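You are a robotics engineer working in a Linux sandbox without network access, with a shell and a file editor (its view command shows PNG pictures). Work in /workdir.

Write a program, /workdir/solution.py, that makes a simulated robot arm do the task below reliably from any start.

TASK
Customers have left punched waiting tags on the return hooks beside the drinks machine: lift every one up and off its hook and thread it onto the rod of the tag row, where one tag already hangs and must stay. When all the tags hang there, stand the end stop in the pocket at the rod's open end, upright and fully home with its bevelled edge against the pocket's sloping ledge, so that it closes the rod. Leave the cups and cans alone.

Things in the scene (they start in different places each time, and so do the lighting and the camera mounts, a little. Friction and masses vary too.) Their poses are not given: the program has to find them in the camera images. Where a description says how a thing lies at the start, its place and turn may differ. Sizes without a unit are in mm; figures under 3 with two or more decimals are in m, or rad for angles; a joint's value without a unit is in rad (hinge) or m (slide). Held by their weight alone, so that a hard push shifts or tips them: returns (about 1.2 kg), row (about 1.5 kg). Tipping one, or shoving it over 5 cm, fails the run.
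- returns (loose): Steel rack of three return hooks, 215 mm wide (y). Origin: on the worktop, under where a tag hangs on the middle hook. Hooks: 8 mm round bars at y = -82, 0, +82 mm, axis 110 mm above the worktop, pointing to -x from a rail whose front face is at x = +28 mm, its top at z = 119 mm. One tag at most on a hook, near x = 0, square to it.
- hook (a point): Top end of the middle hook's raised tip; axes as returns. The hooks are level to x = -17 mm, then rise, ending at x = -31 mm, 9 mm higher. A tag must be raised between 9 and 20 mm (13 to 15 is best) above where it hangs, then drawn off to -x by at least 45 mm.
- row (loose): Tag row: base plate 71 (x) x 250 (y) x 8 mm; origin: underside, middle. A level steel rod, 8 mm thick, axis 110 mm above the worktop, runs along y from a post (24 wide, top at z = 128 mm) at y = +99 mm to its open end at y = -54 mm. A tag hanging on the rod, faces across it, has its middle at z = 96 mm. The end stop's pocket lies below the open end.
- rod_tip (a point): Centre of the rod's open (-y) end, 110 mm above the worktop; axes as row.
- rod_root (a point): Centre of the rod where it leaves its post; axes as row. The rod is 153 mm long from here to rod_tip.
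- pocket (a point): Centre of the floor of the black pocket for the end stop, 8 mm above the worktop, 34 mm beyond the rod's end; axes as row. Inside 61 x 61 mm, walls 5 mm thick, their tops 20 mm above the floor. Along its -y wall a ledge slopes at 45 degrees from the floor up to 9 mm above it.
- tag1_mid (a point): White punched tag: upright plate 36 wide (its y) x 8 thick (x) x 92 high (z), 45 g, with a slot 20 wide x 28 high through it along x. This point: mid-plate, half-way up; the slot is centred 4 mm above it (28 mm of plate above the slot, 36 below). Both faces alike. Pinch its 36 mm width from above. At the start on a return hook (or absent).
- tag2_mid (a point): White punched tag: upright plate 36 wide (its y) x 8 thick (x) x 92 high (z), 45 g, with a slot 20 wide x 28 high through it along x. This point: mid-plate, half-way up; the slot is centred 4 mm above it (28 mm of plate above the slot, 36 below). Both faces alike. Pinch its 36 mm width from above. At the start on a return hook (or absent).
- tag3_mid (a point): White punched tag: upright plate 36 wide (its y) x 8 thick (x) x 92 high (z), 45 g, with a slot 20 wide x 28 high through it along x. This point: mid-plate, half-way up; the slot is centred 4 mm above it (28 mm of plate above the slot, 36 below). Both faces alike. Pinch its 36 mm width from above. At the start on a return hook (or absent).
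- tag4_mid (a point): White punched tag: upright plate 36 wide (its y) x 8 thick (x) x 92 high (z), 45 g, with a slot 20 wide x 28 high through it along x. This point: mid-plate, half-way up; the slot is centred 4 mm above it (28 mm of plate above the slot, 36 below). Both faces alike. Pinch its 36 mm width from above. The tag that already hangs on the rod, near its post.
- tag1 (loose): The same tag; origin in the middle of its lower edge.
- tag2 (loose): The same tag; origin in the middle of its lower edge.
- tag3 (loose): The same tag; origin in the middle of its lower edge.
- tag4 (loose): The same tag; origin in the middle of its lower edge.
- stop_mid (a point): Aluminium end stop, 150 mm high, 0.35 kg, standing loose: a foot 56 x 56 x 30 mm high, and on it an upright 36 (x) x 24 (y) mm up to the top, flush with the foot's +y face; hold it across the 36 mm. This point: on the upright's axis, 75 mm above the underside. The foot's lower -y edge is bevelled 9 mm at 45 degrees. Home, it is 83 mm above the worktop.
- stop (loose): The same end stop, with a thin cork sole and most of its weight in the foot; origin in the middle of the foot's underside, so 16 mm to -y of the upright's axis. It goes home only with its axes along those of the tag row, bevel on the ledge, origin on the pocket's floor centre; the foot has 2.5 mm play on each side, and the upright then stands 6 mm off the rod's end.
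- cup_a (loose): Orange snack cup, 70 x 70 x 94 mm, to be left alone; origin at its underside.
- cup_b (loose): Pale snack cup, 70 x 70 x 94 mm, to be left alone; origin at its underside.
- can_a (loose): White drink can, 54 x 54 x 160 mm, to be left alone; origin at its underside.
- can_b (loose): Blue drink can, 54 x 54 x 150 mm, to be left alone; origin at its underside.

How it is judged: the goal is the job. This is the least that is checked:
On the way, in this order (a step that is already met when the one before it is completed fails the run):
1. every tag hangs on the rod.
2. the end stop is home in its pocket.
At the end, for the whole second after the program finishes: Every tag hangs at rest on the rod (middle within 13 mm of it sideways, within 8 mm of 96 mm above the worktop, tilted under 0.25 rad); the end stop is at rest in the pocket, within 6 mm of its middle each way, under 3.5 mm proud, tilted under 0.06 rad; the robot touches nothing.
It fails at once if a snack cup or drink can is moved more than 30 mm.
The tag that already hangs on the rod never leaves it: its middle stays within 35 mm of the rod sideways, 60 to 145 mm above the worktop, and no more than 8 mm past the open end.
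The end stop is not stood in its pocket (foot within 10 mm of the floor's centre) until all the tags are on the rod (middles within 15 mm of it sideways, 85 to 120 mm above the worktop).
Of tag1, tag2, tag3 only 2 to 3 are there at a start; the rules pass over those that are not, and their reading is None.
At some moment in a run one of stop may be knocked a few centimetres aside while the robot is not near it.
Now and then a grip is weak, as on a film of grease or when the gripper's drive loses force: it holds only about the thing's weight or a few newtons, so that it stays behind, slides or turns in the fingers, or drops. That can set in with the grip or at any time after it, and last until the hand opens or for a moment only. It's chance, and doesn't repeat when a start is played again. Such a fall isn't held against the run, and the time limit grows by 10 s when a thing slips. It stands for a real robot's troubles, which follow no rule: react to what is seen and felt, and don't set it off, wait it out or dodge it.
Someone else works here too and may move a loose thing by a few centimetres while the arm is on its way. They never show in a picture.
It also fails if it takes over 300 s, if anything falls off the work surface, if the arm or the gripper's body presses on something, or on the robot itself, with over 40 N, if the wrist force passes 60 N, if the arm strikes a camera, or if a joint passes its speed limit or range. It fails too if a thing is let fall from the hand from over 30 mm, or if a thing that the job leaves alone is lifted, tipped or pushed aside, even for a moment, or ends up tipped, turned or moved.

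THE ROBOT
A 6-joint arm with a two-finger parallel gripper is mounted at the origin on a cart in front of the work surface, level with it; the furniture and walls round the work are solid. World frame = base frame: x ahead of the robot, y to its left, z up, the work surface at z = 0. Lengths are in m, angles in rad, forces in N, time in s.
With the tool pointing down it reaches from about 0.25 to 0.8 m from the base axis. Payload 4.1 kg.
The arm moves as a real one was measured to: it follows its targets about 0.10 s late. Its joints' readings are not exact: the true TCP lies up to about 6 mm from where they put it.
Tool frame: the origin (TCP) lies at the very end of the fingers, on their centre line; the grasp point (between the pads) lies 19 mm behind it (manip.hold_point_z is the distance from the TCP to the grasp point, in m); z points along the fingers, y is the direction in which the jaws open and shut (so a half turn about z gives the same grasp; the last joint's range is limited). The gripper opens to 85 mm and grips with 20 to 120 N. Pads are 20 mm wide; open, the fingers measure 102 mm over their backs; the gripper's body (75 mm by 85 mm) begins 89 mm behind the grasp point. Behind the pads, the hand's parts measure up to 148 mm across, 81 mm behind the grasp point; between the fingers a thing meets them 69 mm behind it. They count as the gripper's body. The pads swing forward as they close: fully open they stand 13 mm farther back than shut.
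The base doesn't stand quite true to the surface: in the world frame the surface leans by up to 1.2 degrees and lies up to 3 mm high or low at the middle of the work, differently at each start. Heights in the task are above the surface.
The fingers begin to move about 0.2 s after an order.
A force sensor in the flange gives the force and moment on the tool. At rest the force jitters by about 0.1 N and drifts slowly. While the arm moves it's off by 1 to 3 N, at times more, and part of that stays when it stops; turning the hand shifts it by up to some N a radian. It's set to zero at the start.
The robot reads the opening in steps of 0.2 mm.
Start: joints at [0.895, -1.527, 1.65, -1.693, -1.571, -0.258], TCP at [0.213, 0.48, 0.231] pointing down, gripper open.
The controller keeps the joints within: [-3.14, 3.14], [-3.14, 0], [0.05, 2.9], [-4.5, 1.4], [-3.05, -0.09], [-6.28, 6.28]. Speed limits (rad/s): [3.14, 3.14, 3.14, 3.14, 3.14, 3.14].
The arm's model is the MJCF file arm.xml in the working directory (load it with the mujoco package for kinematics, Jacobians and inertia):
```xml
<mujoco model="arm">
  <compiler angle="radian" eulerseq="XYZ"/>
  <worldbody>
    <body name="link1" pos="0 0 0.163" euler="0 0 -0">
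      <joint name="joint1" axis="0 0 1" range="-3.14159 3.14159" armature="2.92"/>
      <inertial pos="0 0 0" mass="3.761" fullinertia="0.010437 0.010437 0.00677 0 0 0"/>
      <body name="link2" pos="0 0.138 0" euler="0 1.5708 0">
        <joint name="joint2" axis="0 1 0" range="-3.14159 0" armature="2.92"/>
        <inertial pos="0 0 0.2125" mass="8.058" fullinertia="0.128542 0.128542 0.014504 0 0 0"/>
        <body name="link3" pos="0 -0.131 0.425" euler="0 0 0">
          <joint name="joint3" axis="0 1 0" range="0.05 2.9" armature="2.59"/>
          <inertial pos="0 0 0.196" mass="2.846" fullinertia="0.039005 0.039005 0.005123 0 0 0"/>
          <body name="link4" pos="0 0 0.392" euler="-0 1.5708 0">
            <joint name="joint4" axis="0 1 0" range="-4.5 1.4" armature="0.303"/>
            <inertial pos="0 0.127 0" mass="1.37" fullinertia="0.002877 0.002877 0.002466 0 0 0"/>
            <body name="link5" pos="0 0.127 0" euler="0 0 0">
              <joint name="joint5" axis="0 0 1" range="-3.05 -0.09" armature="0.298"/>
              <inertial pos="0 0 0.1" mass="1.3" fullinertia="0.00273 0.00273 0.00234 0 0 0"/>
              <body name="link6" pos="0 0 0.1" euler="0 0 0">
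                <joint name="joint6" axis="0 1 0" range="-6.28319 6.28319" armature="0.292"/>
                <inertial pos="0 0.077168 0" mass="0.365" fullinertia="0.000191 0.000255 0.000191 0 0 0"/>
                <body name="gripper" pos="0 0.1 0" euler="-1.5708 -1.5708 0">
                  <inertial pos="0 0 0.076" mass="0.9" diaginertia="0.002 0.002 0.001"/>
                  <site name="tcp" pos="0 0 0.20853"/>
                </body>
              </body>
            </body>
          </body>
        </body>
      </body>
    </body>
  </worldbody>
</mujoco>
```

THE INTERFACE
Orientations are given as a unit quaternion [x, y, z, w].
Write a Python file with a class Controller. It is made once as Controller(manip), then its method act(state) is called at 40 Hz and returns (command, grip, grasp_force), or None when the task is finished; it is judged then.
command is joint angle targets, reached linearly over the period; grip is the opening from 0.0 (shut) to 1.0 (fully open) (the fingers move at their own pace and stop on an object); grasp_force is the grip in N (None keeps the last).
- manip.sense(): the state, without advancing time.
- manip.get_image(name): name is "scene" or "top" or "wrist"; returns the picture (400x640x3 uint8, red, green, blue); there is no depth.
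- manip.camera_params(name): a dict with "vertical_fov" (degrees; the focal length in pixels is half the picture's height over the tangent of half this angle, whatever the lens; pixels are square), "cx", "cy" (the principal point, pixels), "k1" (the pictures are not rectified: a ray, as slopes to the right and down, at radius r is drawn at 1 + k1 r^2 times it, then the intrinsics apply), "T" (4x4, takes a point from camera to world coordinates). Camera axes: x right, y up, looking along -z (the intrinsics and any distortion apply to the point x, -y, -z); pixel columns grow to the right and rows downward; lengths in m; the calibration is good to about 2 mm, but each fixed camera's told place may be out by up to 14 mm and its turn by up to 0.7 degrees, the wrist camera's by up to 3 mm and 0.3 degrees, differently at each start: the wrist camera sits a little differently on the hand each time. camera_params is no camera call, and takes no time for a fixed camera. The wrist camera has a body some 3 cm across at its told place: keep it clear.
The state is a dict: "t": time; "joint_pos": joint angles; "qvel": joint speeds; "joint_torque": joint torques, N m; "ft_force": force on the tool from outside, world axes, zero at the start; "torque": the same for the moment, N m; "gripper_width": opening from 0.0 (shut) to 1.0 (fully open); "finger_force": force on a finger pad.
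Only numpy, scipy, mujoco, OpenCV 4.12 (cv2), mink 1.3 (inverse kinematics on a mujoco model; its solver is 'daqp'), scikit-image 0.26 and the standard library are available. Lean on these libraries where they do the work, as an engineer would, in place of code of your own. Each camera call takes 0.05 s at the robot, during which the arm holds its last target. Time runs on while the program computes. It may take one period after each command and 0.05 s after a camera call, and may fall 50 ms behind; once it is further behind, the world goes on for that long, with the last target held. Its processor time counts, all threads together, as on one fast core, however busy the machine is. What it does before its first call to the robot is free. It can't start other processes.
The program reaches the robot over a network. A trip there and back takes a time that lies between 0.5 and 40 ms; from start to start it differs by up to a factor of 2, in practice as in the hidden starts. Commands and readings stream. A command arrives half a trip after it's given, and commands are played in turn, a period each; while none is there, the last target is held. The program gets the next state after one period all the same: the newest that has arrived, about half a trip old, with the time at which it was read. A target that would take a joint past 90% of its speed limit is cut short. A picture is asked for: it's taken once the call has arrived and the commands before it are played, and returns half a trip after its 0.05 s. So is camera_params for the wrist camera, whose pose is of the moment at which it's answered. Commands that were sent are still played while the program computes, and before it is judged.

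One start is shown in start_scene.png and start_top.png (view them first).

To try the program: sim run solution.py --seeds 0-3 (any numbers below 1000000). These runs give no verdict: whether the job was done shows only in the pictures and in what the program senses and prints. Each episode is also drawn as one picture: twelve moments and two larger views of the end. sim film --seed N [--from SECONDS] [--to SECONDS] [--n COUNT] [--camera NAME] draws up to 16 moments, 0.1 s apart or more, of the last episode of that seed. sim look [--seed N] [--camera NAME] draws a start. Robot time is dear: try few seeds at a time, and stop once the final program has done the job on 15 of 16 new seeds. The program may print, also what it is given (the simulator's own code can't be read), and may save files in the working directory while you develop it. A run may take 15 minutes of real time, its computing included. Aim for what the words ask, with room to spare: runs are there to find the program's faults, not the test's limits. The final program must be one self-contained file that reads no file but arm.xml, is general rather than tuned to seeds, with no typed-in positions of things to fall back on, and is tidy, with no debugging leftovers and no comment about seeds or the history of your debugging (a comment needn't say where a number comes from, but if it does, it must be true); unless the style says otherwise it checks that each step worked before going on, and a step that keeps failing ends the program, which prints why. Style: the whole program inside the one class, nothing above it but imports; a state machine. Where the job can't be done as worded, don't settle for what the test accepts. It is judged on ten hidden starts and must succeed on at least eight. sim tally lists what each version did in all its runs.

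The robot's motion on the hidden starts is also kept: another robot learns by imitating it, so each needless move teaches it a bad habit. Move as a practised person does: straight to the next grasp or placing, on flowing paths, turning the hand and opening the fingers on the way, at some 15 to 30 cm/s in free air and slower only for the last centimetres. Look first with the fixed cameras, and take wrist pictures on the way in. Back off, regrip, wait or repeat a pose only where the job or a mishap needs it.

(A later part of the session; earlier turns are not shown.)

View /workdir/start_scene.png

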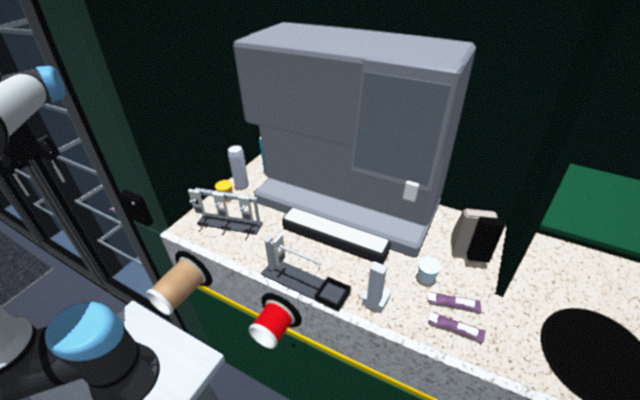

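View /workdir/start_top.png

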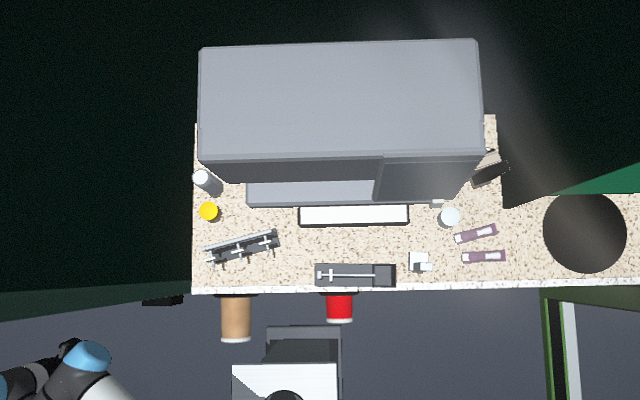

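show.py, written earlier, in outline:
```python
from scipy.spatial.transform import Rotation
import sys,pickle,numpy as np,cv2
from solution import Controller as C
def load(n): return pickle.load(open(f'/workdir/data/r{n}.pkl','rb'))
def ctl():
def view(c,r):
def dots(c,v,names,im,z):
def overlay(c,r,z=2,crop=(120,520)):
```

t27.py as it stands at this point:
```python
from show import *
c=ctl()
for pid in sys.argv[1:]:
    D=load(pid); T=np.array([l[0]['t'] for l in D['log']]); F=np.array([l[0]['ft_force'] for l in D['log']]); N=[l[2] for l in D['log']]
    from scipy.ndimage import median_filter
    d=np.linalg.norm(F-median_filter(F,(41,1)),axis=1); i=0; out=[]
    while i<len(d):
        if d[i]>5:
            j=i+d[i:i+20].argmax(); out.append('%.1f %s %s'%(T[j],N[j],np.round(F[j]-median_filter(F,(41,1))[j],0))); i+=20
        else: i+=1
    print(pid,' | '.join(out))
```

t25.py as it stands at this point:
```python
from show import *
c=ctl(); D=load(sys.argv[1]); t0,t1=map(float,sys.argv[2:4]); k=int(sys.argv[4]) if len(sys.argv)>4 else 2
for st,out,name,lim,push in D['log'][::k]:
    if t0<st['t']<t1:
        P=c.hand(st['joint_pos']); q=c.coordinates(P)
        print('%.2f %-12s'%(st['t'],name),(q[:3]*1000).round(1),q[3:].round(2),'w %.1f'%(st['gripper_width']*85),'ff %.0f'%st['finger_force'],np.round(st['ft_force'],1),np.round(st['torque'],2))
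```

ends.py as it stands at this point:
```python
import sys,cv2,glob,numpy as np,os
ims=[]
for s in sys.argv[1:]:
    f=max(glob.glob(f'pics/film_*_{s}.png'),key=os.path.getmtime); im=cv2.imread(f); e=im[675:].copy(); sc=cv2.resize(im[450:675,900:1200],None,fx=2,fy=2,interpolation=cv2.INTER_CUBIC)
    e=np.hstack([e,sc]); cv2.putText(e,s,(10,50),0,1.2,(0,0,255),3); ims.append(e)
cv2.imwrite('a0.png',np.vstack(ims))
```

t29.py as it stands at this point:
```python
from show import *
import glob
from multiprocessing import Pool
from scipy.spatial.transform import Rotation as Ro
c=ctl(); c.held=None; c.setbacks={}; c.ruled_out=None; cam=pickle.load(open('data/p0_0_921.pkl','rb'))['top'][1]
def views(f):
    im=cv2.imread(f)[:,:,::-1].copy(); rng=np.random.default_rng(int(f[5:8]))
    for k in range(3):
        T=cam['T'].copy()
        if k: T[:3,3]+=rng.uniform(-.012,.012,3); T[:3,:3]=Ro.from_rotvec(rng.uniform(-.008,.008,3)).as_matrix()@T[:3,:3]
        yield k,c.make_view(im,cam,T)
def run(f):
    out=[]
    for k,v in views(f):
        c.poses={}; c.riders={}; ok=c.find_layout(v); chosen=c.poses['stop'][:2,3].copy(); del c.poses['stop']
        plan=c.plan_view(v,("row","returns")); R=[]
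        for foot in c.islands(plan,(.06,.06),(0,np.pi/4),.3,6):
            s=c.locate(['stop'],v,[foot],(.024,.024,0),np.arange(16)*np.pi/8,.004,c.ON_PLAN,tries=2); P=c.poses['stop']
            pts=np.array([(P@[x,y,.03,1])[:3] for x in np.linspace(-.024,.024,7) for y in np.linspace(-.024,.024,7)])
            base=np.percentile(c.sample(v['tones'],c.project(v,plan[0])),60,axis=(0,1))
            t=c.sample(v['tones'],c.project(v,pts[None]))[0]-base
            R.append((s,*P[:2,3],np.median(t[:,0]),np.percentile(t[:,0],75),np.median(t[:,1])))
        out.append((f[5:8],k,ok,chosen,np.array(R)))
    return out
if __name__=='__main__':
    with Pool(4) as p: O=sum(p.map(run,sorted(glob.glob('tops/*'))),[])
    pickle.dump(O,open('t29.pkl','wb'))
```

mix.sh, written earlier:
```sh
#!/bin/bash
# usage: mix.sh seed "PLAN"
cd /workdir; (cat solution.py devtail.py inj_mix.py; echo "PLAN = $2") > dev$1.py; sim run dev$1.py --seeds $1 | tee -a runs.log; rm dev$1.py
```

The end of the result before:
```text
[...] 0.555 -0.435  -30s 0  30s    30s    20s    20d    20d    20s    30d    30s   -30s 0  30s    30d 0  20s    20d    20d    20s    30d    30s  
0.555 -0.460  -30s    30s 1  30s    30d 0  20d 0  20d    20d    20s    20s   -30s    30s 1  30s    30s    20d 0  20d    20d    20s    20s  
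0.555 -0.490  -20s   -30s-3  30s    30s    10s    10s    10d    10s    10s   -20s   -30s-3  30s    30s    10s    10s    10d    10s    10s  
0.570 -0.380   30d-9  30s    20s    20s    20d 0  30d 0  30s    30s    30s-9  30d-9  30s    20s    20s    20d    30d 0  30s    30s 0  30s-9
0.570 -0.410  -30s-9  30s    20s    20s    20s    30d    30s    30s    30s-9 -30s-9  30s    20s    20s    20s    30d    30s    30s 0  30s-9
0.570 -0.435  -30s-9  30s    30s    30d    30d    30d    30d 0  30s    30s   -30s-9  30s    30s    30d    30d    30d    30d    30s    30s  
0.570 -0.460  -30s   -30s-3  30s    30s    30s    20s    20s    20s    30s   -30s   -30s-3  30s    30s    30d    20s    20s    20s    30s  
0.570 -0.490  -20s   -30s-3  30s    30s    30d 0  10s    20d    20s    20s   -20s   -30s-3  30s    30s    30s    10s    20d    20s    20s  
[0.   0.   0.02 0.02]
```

```bash
cd /workdir && cat > t35.py <<'E'
from show import *
import mujoco,itertools
c=ctl(); rng=np.random.default_rng(0); n=0; near=[]
for _ in range(3000):
    H=c.frame((rng.uniform(.48,.56),rng.uniform(-.48,-.38),rng.uniform(.1,.17)),rng.choice([0,np.pi/2,rng.uniform(0,6)]),0,np.pi); c.poses={'machine':np.eye(4)}
    def D(H):
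        c.pose_hand(H,.058); c.update_scene(); return np.array([mujoco.mj_geomDistance(c.scene,c.scene_data,a,b,.01,None) for a,b in itertools.product(c.geoms_of(c.HAND_PARTS),c.geoms_of(['machine']))])
    d=D(H)
    if (d==0).any(): near+=list(D(H@c.frame(rng.normal(0,1e-4,3),*rng.normal(0,1e-3,3)))[d==0])
print(mujoco.__version__,len(near),np.sort(np.round(np.array(near)*1000,1)))
E
python3 t35.py
```

```text
3.10.0 187 [-0.2  0.   0.   0.   0.   0.   0.   0.   0.   0.   0.   0.   0.   0.   0.   0.   0.   0.1  0.2  0.2  0.3  0.4  0.4  0.4  0.4  0.4  0.4  0.4  0.4  0.5  0.6  0.7  0.8
  0.9  1.   1.   1.1  1.1  1.2  1.2  1.2  1.3  1.3  1.4  1.4  1.4  1.5  1.5  1.6  1.7  1.8  1.9  1.9  2.1  2.2  2.3  2.3  2.3  2.4  2.4  2.5  2.5  2.5  2.6  2.6  2.6
  2.8  2.8  2.8  3.   3.   3.1  3.2  3.2  3.2  3.2  3.3  3.4  3.4  3.4  3.6  3.7  3.8  3.8  3.9  3.9  4.   4.1  4.2  4.2  4.3  4.4  4.5  4.5  4.5  4.6  4.7  4.7  4.9
  4.9  4.9  4.9  5.1  5.2  5.2  5.2  5.3  5.3  5.3  5.5  5.5  5.6  5.7  5.7  5.7  5.7  5.7  5.8  5.8  5.8  5.9  6.   6.   6.   6.2  6.2  6.4  6.4  6.5  6.6  6.7  6.8
  6.8  6.8  6.9  6.9  7.   7.   7.1  7.1  7.2  7.3  7.3  7.3  7.4  7.4  7.4  7.5  7.6  7.8  7.8  7.9  8.   8.   8.1  8.1  8.1  8.2  8.2  8.3  8.3  8.5  8.6  8.6  8.7
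  8.7  8.8  8.8  8.8  8.9  8.9  9.   9.   9.1  9.1  9.1  9.2  9.3  9.4  9.4  9.5  9.6  9.7  9.7  9.8  9.9 10. ]
```

```bash
cd /workdir && ./mix.sh 315 "[]" > o315 & cd /workdir && ./mix.sh 221 "[('stop',('drop','lift_stop',0.05))]" > o221; wait; cd /workdir; for s in 315 221; do head -2 o$s | cut -c1-220; sed -n '/reach_stop/,$p' o$s | cut -c1-200; done
```

```text
seed 315: ran (37.38 s, 0.9 s of it while the program computed)
  peaks (forces smoothed over 0.04 s; joint_speed as a share of its limit): {'wrist_N': 8.63, 'joint_speed': 0.76}; upsets: ['stop knocked at 10.8 s']
    26.52 >> reach_stop stop
    28.05    v18 stop score 0.69 world [562.9 -486.8 -2.6] [27.4 0.3 0.2] 20 ms
    28.05 >> grasp stop
    30.50 >> lift_stop stop
    30.88    v19 stop score 0.54 hand [43.8 -0.7 -94.4] [-90.2 -0.2 29.9] 3 ms
    30.88    v19 stop score 0.55 hand [43.7 -0.7 -95.4] [-90.3 -0.2 29.7] 20 ms
    30.88 >> bring_stop stop
    32.71 >> seat_stop stop
    32.87    v20 row score 0.71 world [513.5 -161.1 1.5] [5.3 0.3 -0.3] 11 ms
    32.87    v20 stop score 0.58 hand [45.2 -0.6 -91.6] [-89.9 -0.5 30.6] 4 ms
    32.87    v20 stop score 0.58 hand [45.5 -0.5 -91.0] [-89.8 -0.4 30.6] 35 ms
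    34.75 >> release_stop stop
    35.18    v21 row score 0.70 world [513.6 -161.1 1.7] [5.2 0.3 -0.3] 8 ms
    35.18    v21 stop score 0.55 world [521.2 -248.5 12.2] [4.9 0.1 -0.0] 4 ms
    35.18 >> finish stop
    Done at 35.8 s: 3 tags threaded and the stop is home.
    saved /workdir/data/r9855.pkl
seed 315 drawn, picture: /workdir/pics/film_97_315.png
1 run
seed 221: ran (40.48 s, 0.78 s of it while the program computed)
  peaks (forces smoothed over 0.04 s; joint_speed as a share of its limit): {'wrist_N': 15.79, 'joint_speed': 0.8}; upsets: ['stop was moved 17 mm at 9.3 s']
    27.52 >> reach_stop stop
    28.96    v18 stop score 0.58 world [540.6 -441.7 -1.3] [-141.9 -0.6 0.6] 24 ms
    28.96 >> grasp stop
    31.33 >> lift_stop stop
    31.41 INJECT stop ('drop', 'lift_stop', 0.05)
    inject stop ('drop', 'lift_stop', 0.05) 31.4083
    31.73    v19 stop score 0.41 hand [71.9 0.0 -76.9] [89.9 -0.1 -29.9] 4 ms
    31.73    v19 stop score 0.48 hand [71.9 0.2 -75.5] [90.0 -0.1 -30.2] 20 ms
    31.73 >> bring_stop stop
    31.76 >> stop_slipping stop
    32.18    v20 stop score 0.21 hand [71.8 -0.4 -77.8] [89.4 -0.5 -30.0] 7 ms
    32.18    v20 stop score 0.41 hand [80.3 -0.2 -89.1] [89.7 -0.2 -30.5] 24 ms
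    32.18    v20 stop score 0.41 hand [80.3 -0.2 -89.1] [89.7 -0.2 -30.5] 83 ms
    32.2 s, stop: the grip weakened
    32.18 >> bring_stop stop
    35.62 >> seat_stop stop
    35.79    v21 row score 0.51 world [460.2 -181.1 -0.9] [-6.9 0.2 -1.3] 12 ms
    35.79    v21 stop score 0.47 hand [80.6 0.0 -88.2] [89.4 -0.5 -30.9] 7 ms
    35.79    v21 stop score 0.47 hand [80.6 0.0 -88.2] [89.4 -0.5 -30.9] 24 ms
    37.82 >> release_stop stop
    38.28    v22 row score 0.50 world [460.2 -181.8 -0.0] [-6.7 0.2 -1.0] 8 ms
    38.28    v22 stop score 0.48 world [449.5 -268.5 8.9] [-6.6 0.4 -1.3] 4 ms
    38.28 >> finish stop
    Done at 38.9 s: 3 tags threaded and the stop is home.
    saved /workdir/data/r9854.pkl
seed 221 drawn, picture: /workdir/pics/film_96_221.png
1 run
```

```bash
cd /workdir && python3 t27.py 9855 9854; python3 t25.py 9855 34.0 35.0 3; f=$(sim film --seed 315 --from 27.8 --to 35.5 --n 12 --camera scene | sed 's/.*: //'); python3 ends.py 315 221; python3 -c "
import cv2,numpy as np
a=cv2.imread('a0.png'); b=cv2.resize(cv2.imread('$f'),None,fx=1.5,fy=1.5); cv2.imwrite('a0.png',np.vstack([b,a]))"
```

View /workdir/a0.png

```text
9855 34.8 release_stop [-3.  2. 10.]
9854 31.9 stop_slipping [0. 0. 7.] | 37.9 release_stop [-3.  3. 19.]
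34.08 seat_stop    [ 521.5 -240.5  128.3] [1.66 0.54 3.16] w 35.0 ff 32 [ 0.6  2.  -2. ] [1.32 0.09 0.01]
34.15 seat_stop    [ 521.6 -240.5  126.6] [1.66 0.54 3.16] w 35.0 ff 32 [ 0.1  2.2 -2. ] [1.34 0.08 0.01]
34.23 seat_stop    [ 521.5 -240.5  124.1] [1.66 0.54 3.16] w 35.0 ff 32 [-0.1  2.2 -2.3] [1.35 0.1  0.02]
34.30 seat_stop    [ 521.5 -240.5  121.5] [1.66 0.54 3.16] w 35.0 ff 32 [ 0.5  2.3 -2.5] [1.35 0.09 0.01]
34.38 seat_stop    [ 521.5 -240.6  118.9] [1.66 0.54 3.16] w 35.0 ff 32 [ 0.6  2.3 -2.6] [1.35 0.09 0.02]
34.45 seat_stop    [ 521.4 -240.5  116.5] [1.66 0.54 3.16] w 35.0 ff 32 [ 0.5  2.6 -3.4] [1.4 0.1 0. ]
34.52 seat_stop    [ 521.4 -240.6  115.4] [1.66 0.54 3.16] w 35.0 ff 32 [ 0.   1.9 -2.8] [1.36 0.09 0.  ]
34.60 seat_stop    [ 521.4 -240.6  114.6] [1.66 0.54 3.16] w 35.0 ff 32 [ 0.3  2.1 -2.5] [1.34 0.1  0.01]
34.67 seat_stop    [ 521.4 -240.6  113.8] [1.66 0.54 3.16] w 35.0 ff 32 [ 0.4  2.  -2.1] [1.35 0.09 0.01]
34.75 release_stop [ 521.5 -240.8  113.3] [1.66 0.54 3.16] w 35.0 ff 33 [-2.2  2.8  5.6] [ 0.57  0.73 -0.3 ]
34.83 release_stop [ 521.7 -241.   113.3] [1.66 0.54 3.15] w 35.0 ff 33 [-2.9  3.5  8.2] [ 0.41  0.98 -0.4 ]
34.90 release_stop [ 521.6 -240.8  113.4] [1.66 0.54 3.16] w 35.0 ff 32 [-0.4  2.4  1.9] [ 0.96  0.28 -0.08]
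34.98 release_stop [ 521.6 -240.8  113.4] [1.66 0.54 3.16] w 35.0 ff 32 [-0.3  2.   1.2] [ 0.96  0.14 -0.05]
```

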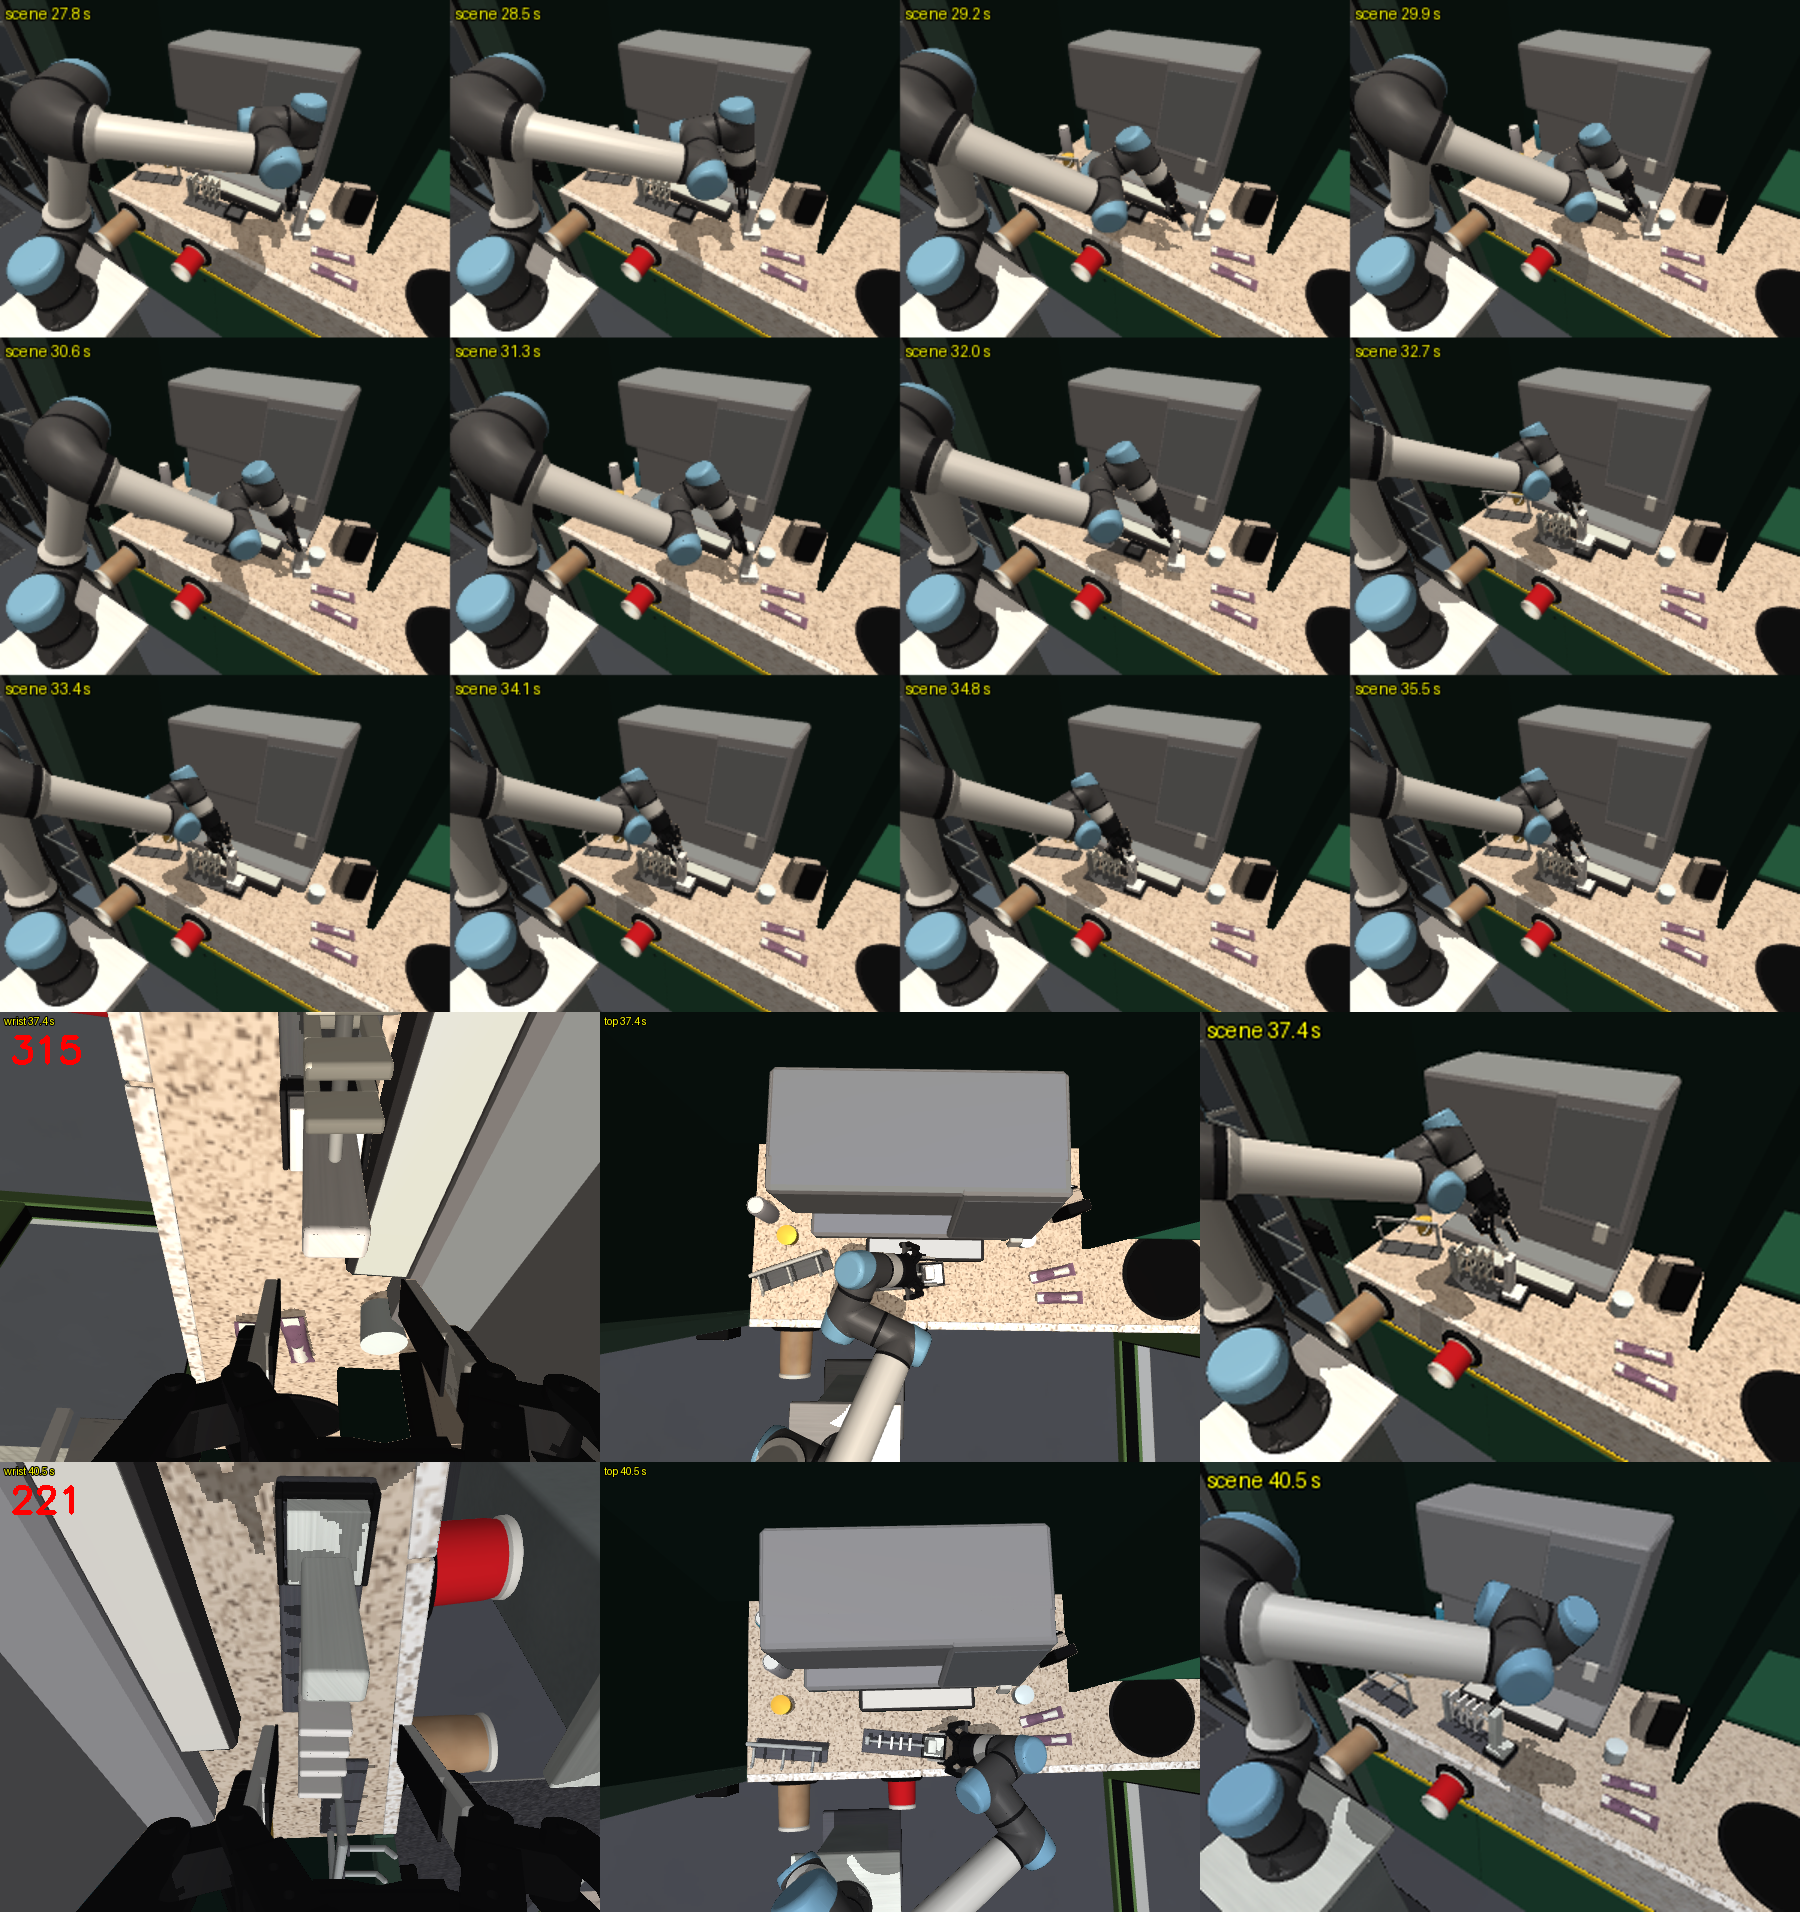

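```bash
cd /workdir && cat > t36.py <<'E'
from t29 import *
import mujoco,itertools
def run(f):
    k,v=next(views(f)); c.poses={}; c.riders={}; c.setbacks={'not all found':0}; c.find_layout(v); return int(f[5:8]),dict(c.poses)
def dist(): 
    c.update_scene(); return min(mujoco.mj_geomDistance(c.scene,c.scene_data,a,b,.02,None) for a,b in itertools.product(c.geoms_of(['stop']),c.geoms_of(['row','returns'])))
if __name__=='__main__':
    with Pool(4) as p: L=p.map(run,sorted(glob.glob('tops/*')))
    rng=np.random.default_rng(0); n=u=h=0; hits={}
    for s,P in L:
        for k in range(40):
            a=rng.uniform(0,6.28); r=rng.choice([0,.025,.025,.05]); S=c.frame((r*np.cos(a)+.008,r*np.sin(a)-.008,0))@P['stop']
            c.poses={**P,'stop':S}; c.riders={}
            if dist()<.002: continue
            n+=1; H=S@c.frame((0,.016,.104))
            if c.under_screen(H):
                u+=1; back=c.in_lane(H)[0,3]-H[0,3]; d=1
                for part in (.5,1): c.poses['stop']=c.frame((back*part,0,.015))@S; d=min(d,dist())
                if d<.003: h+=1; hits.setdefault(s,[]).append(round(d*1000))
    print(n,u,h,hits)
E
OMP_NUM_THREADS=1 OPENBLAS_NUM_THREADS=1 python3 t36.py
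```

```text
8329 977 0 {}
```

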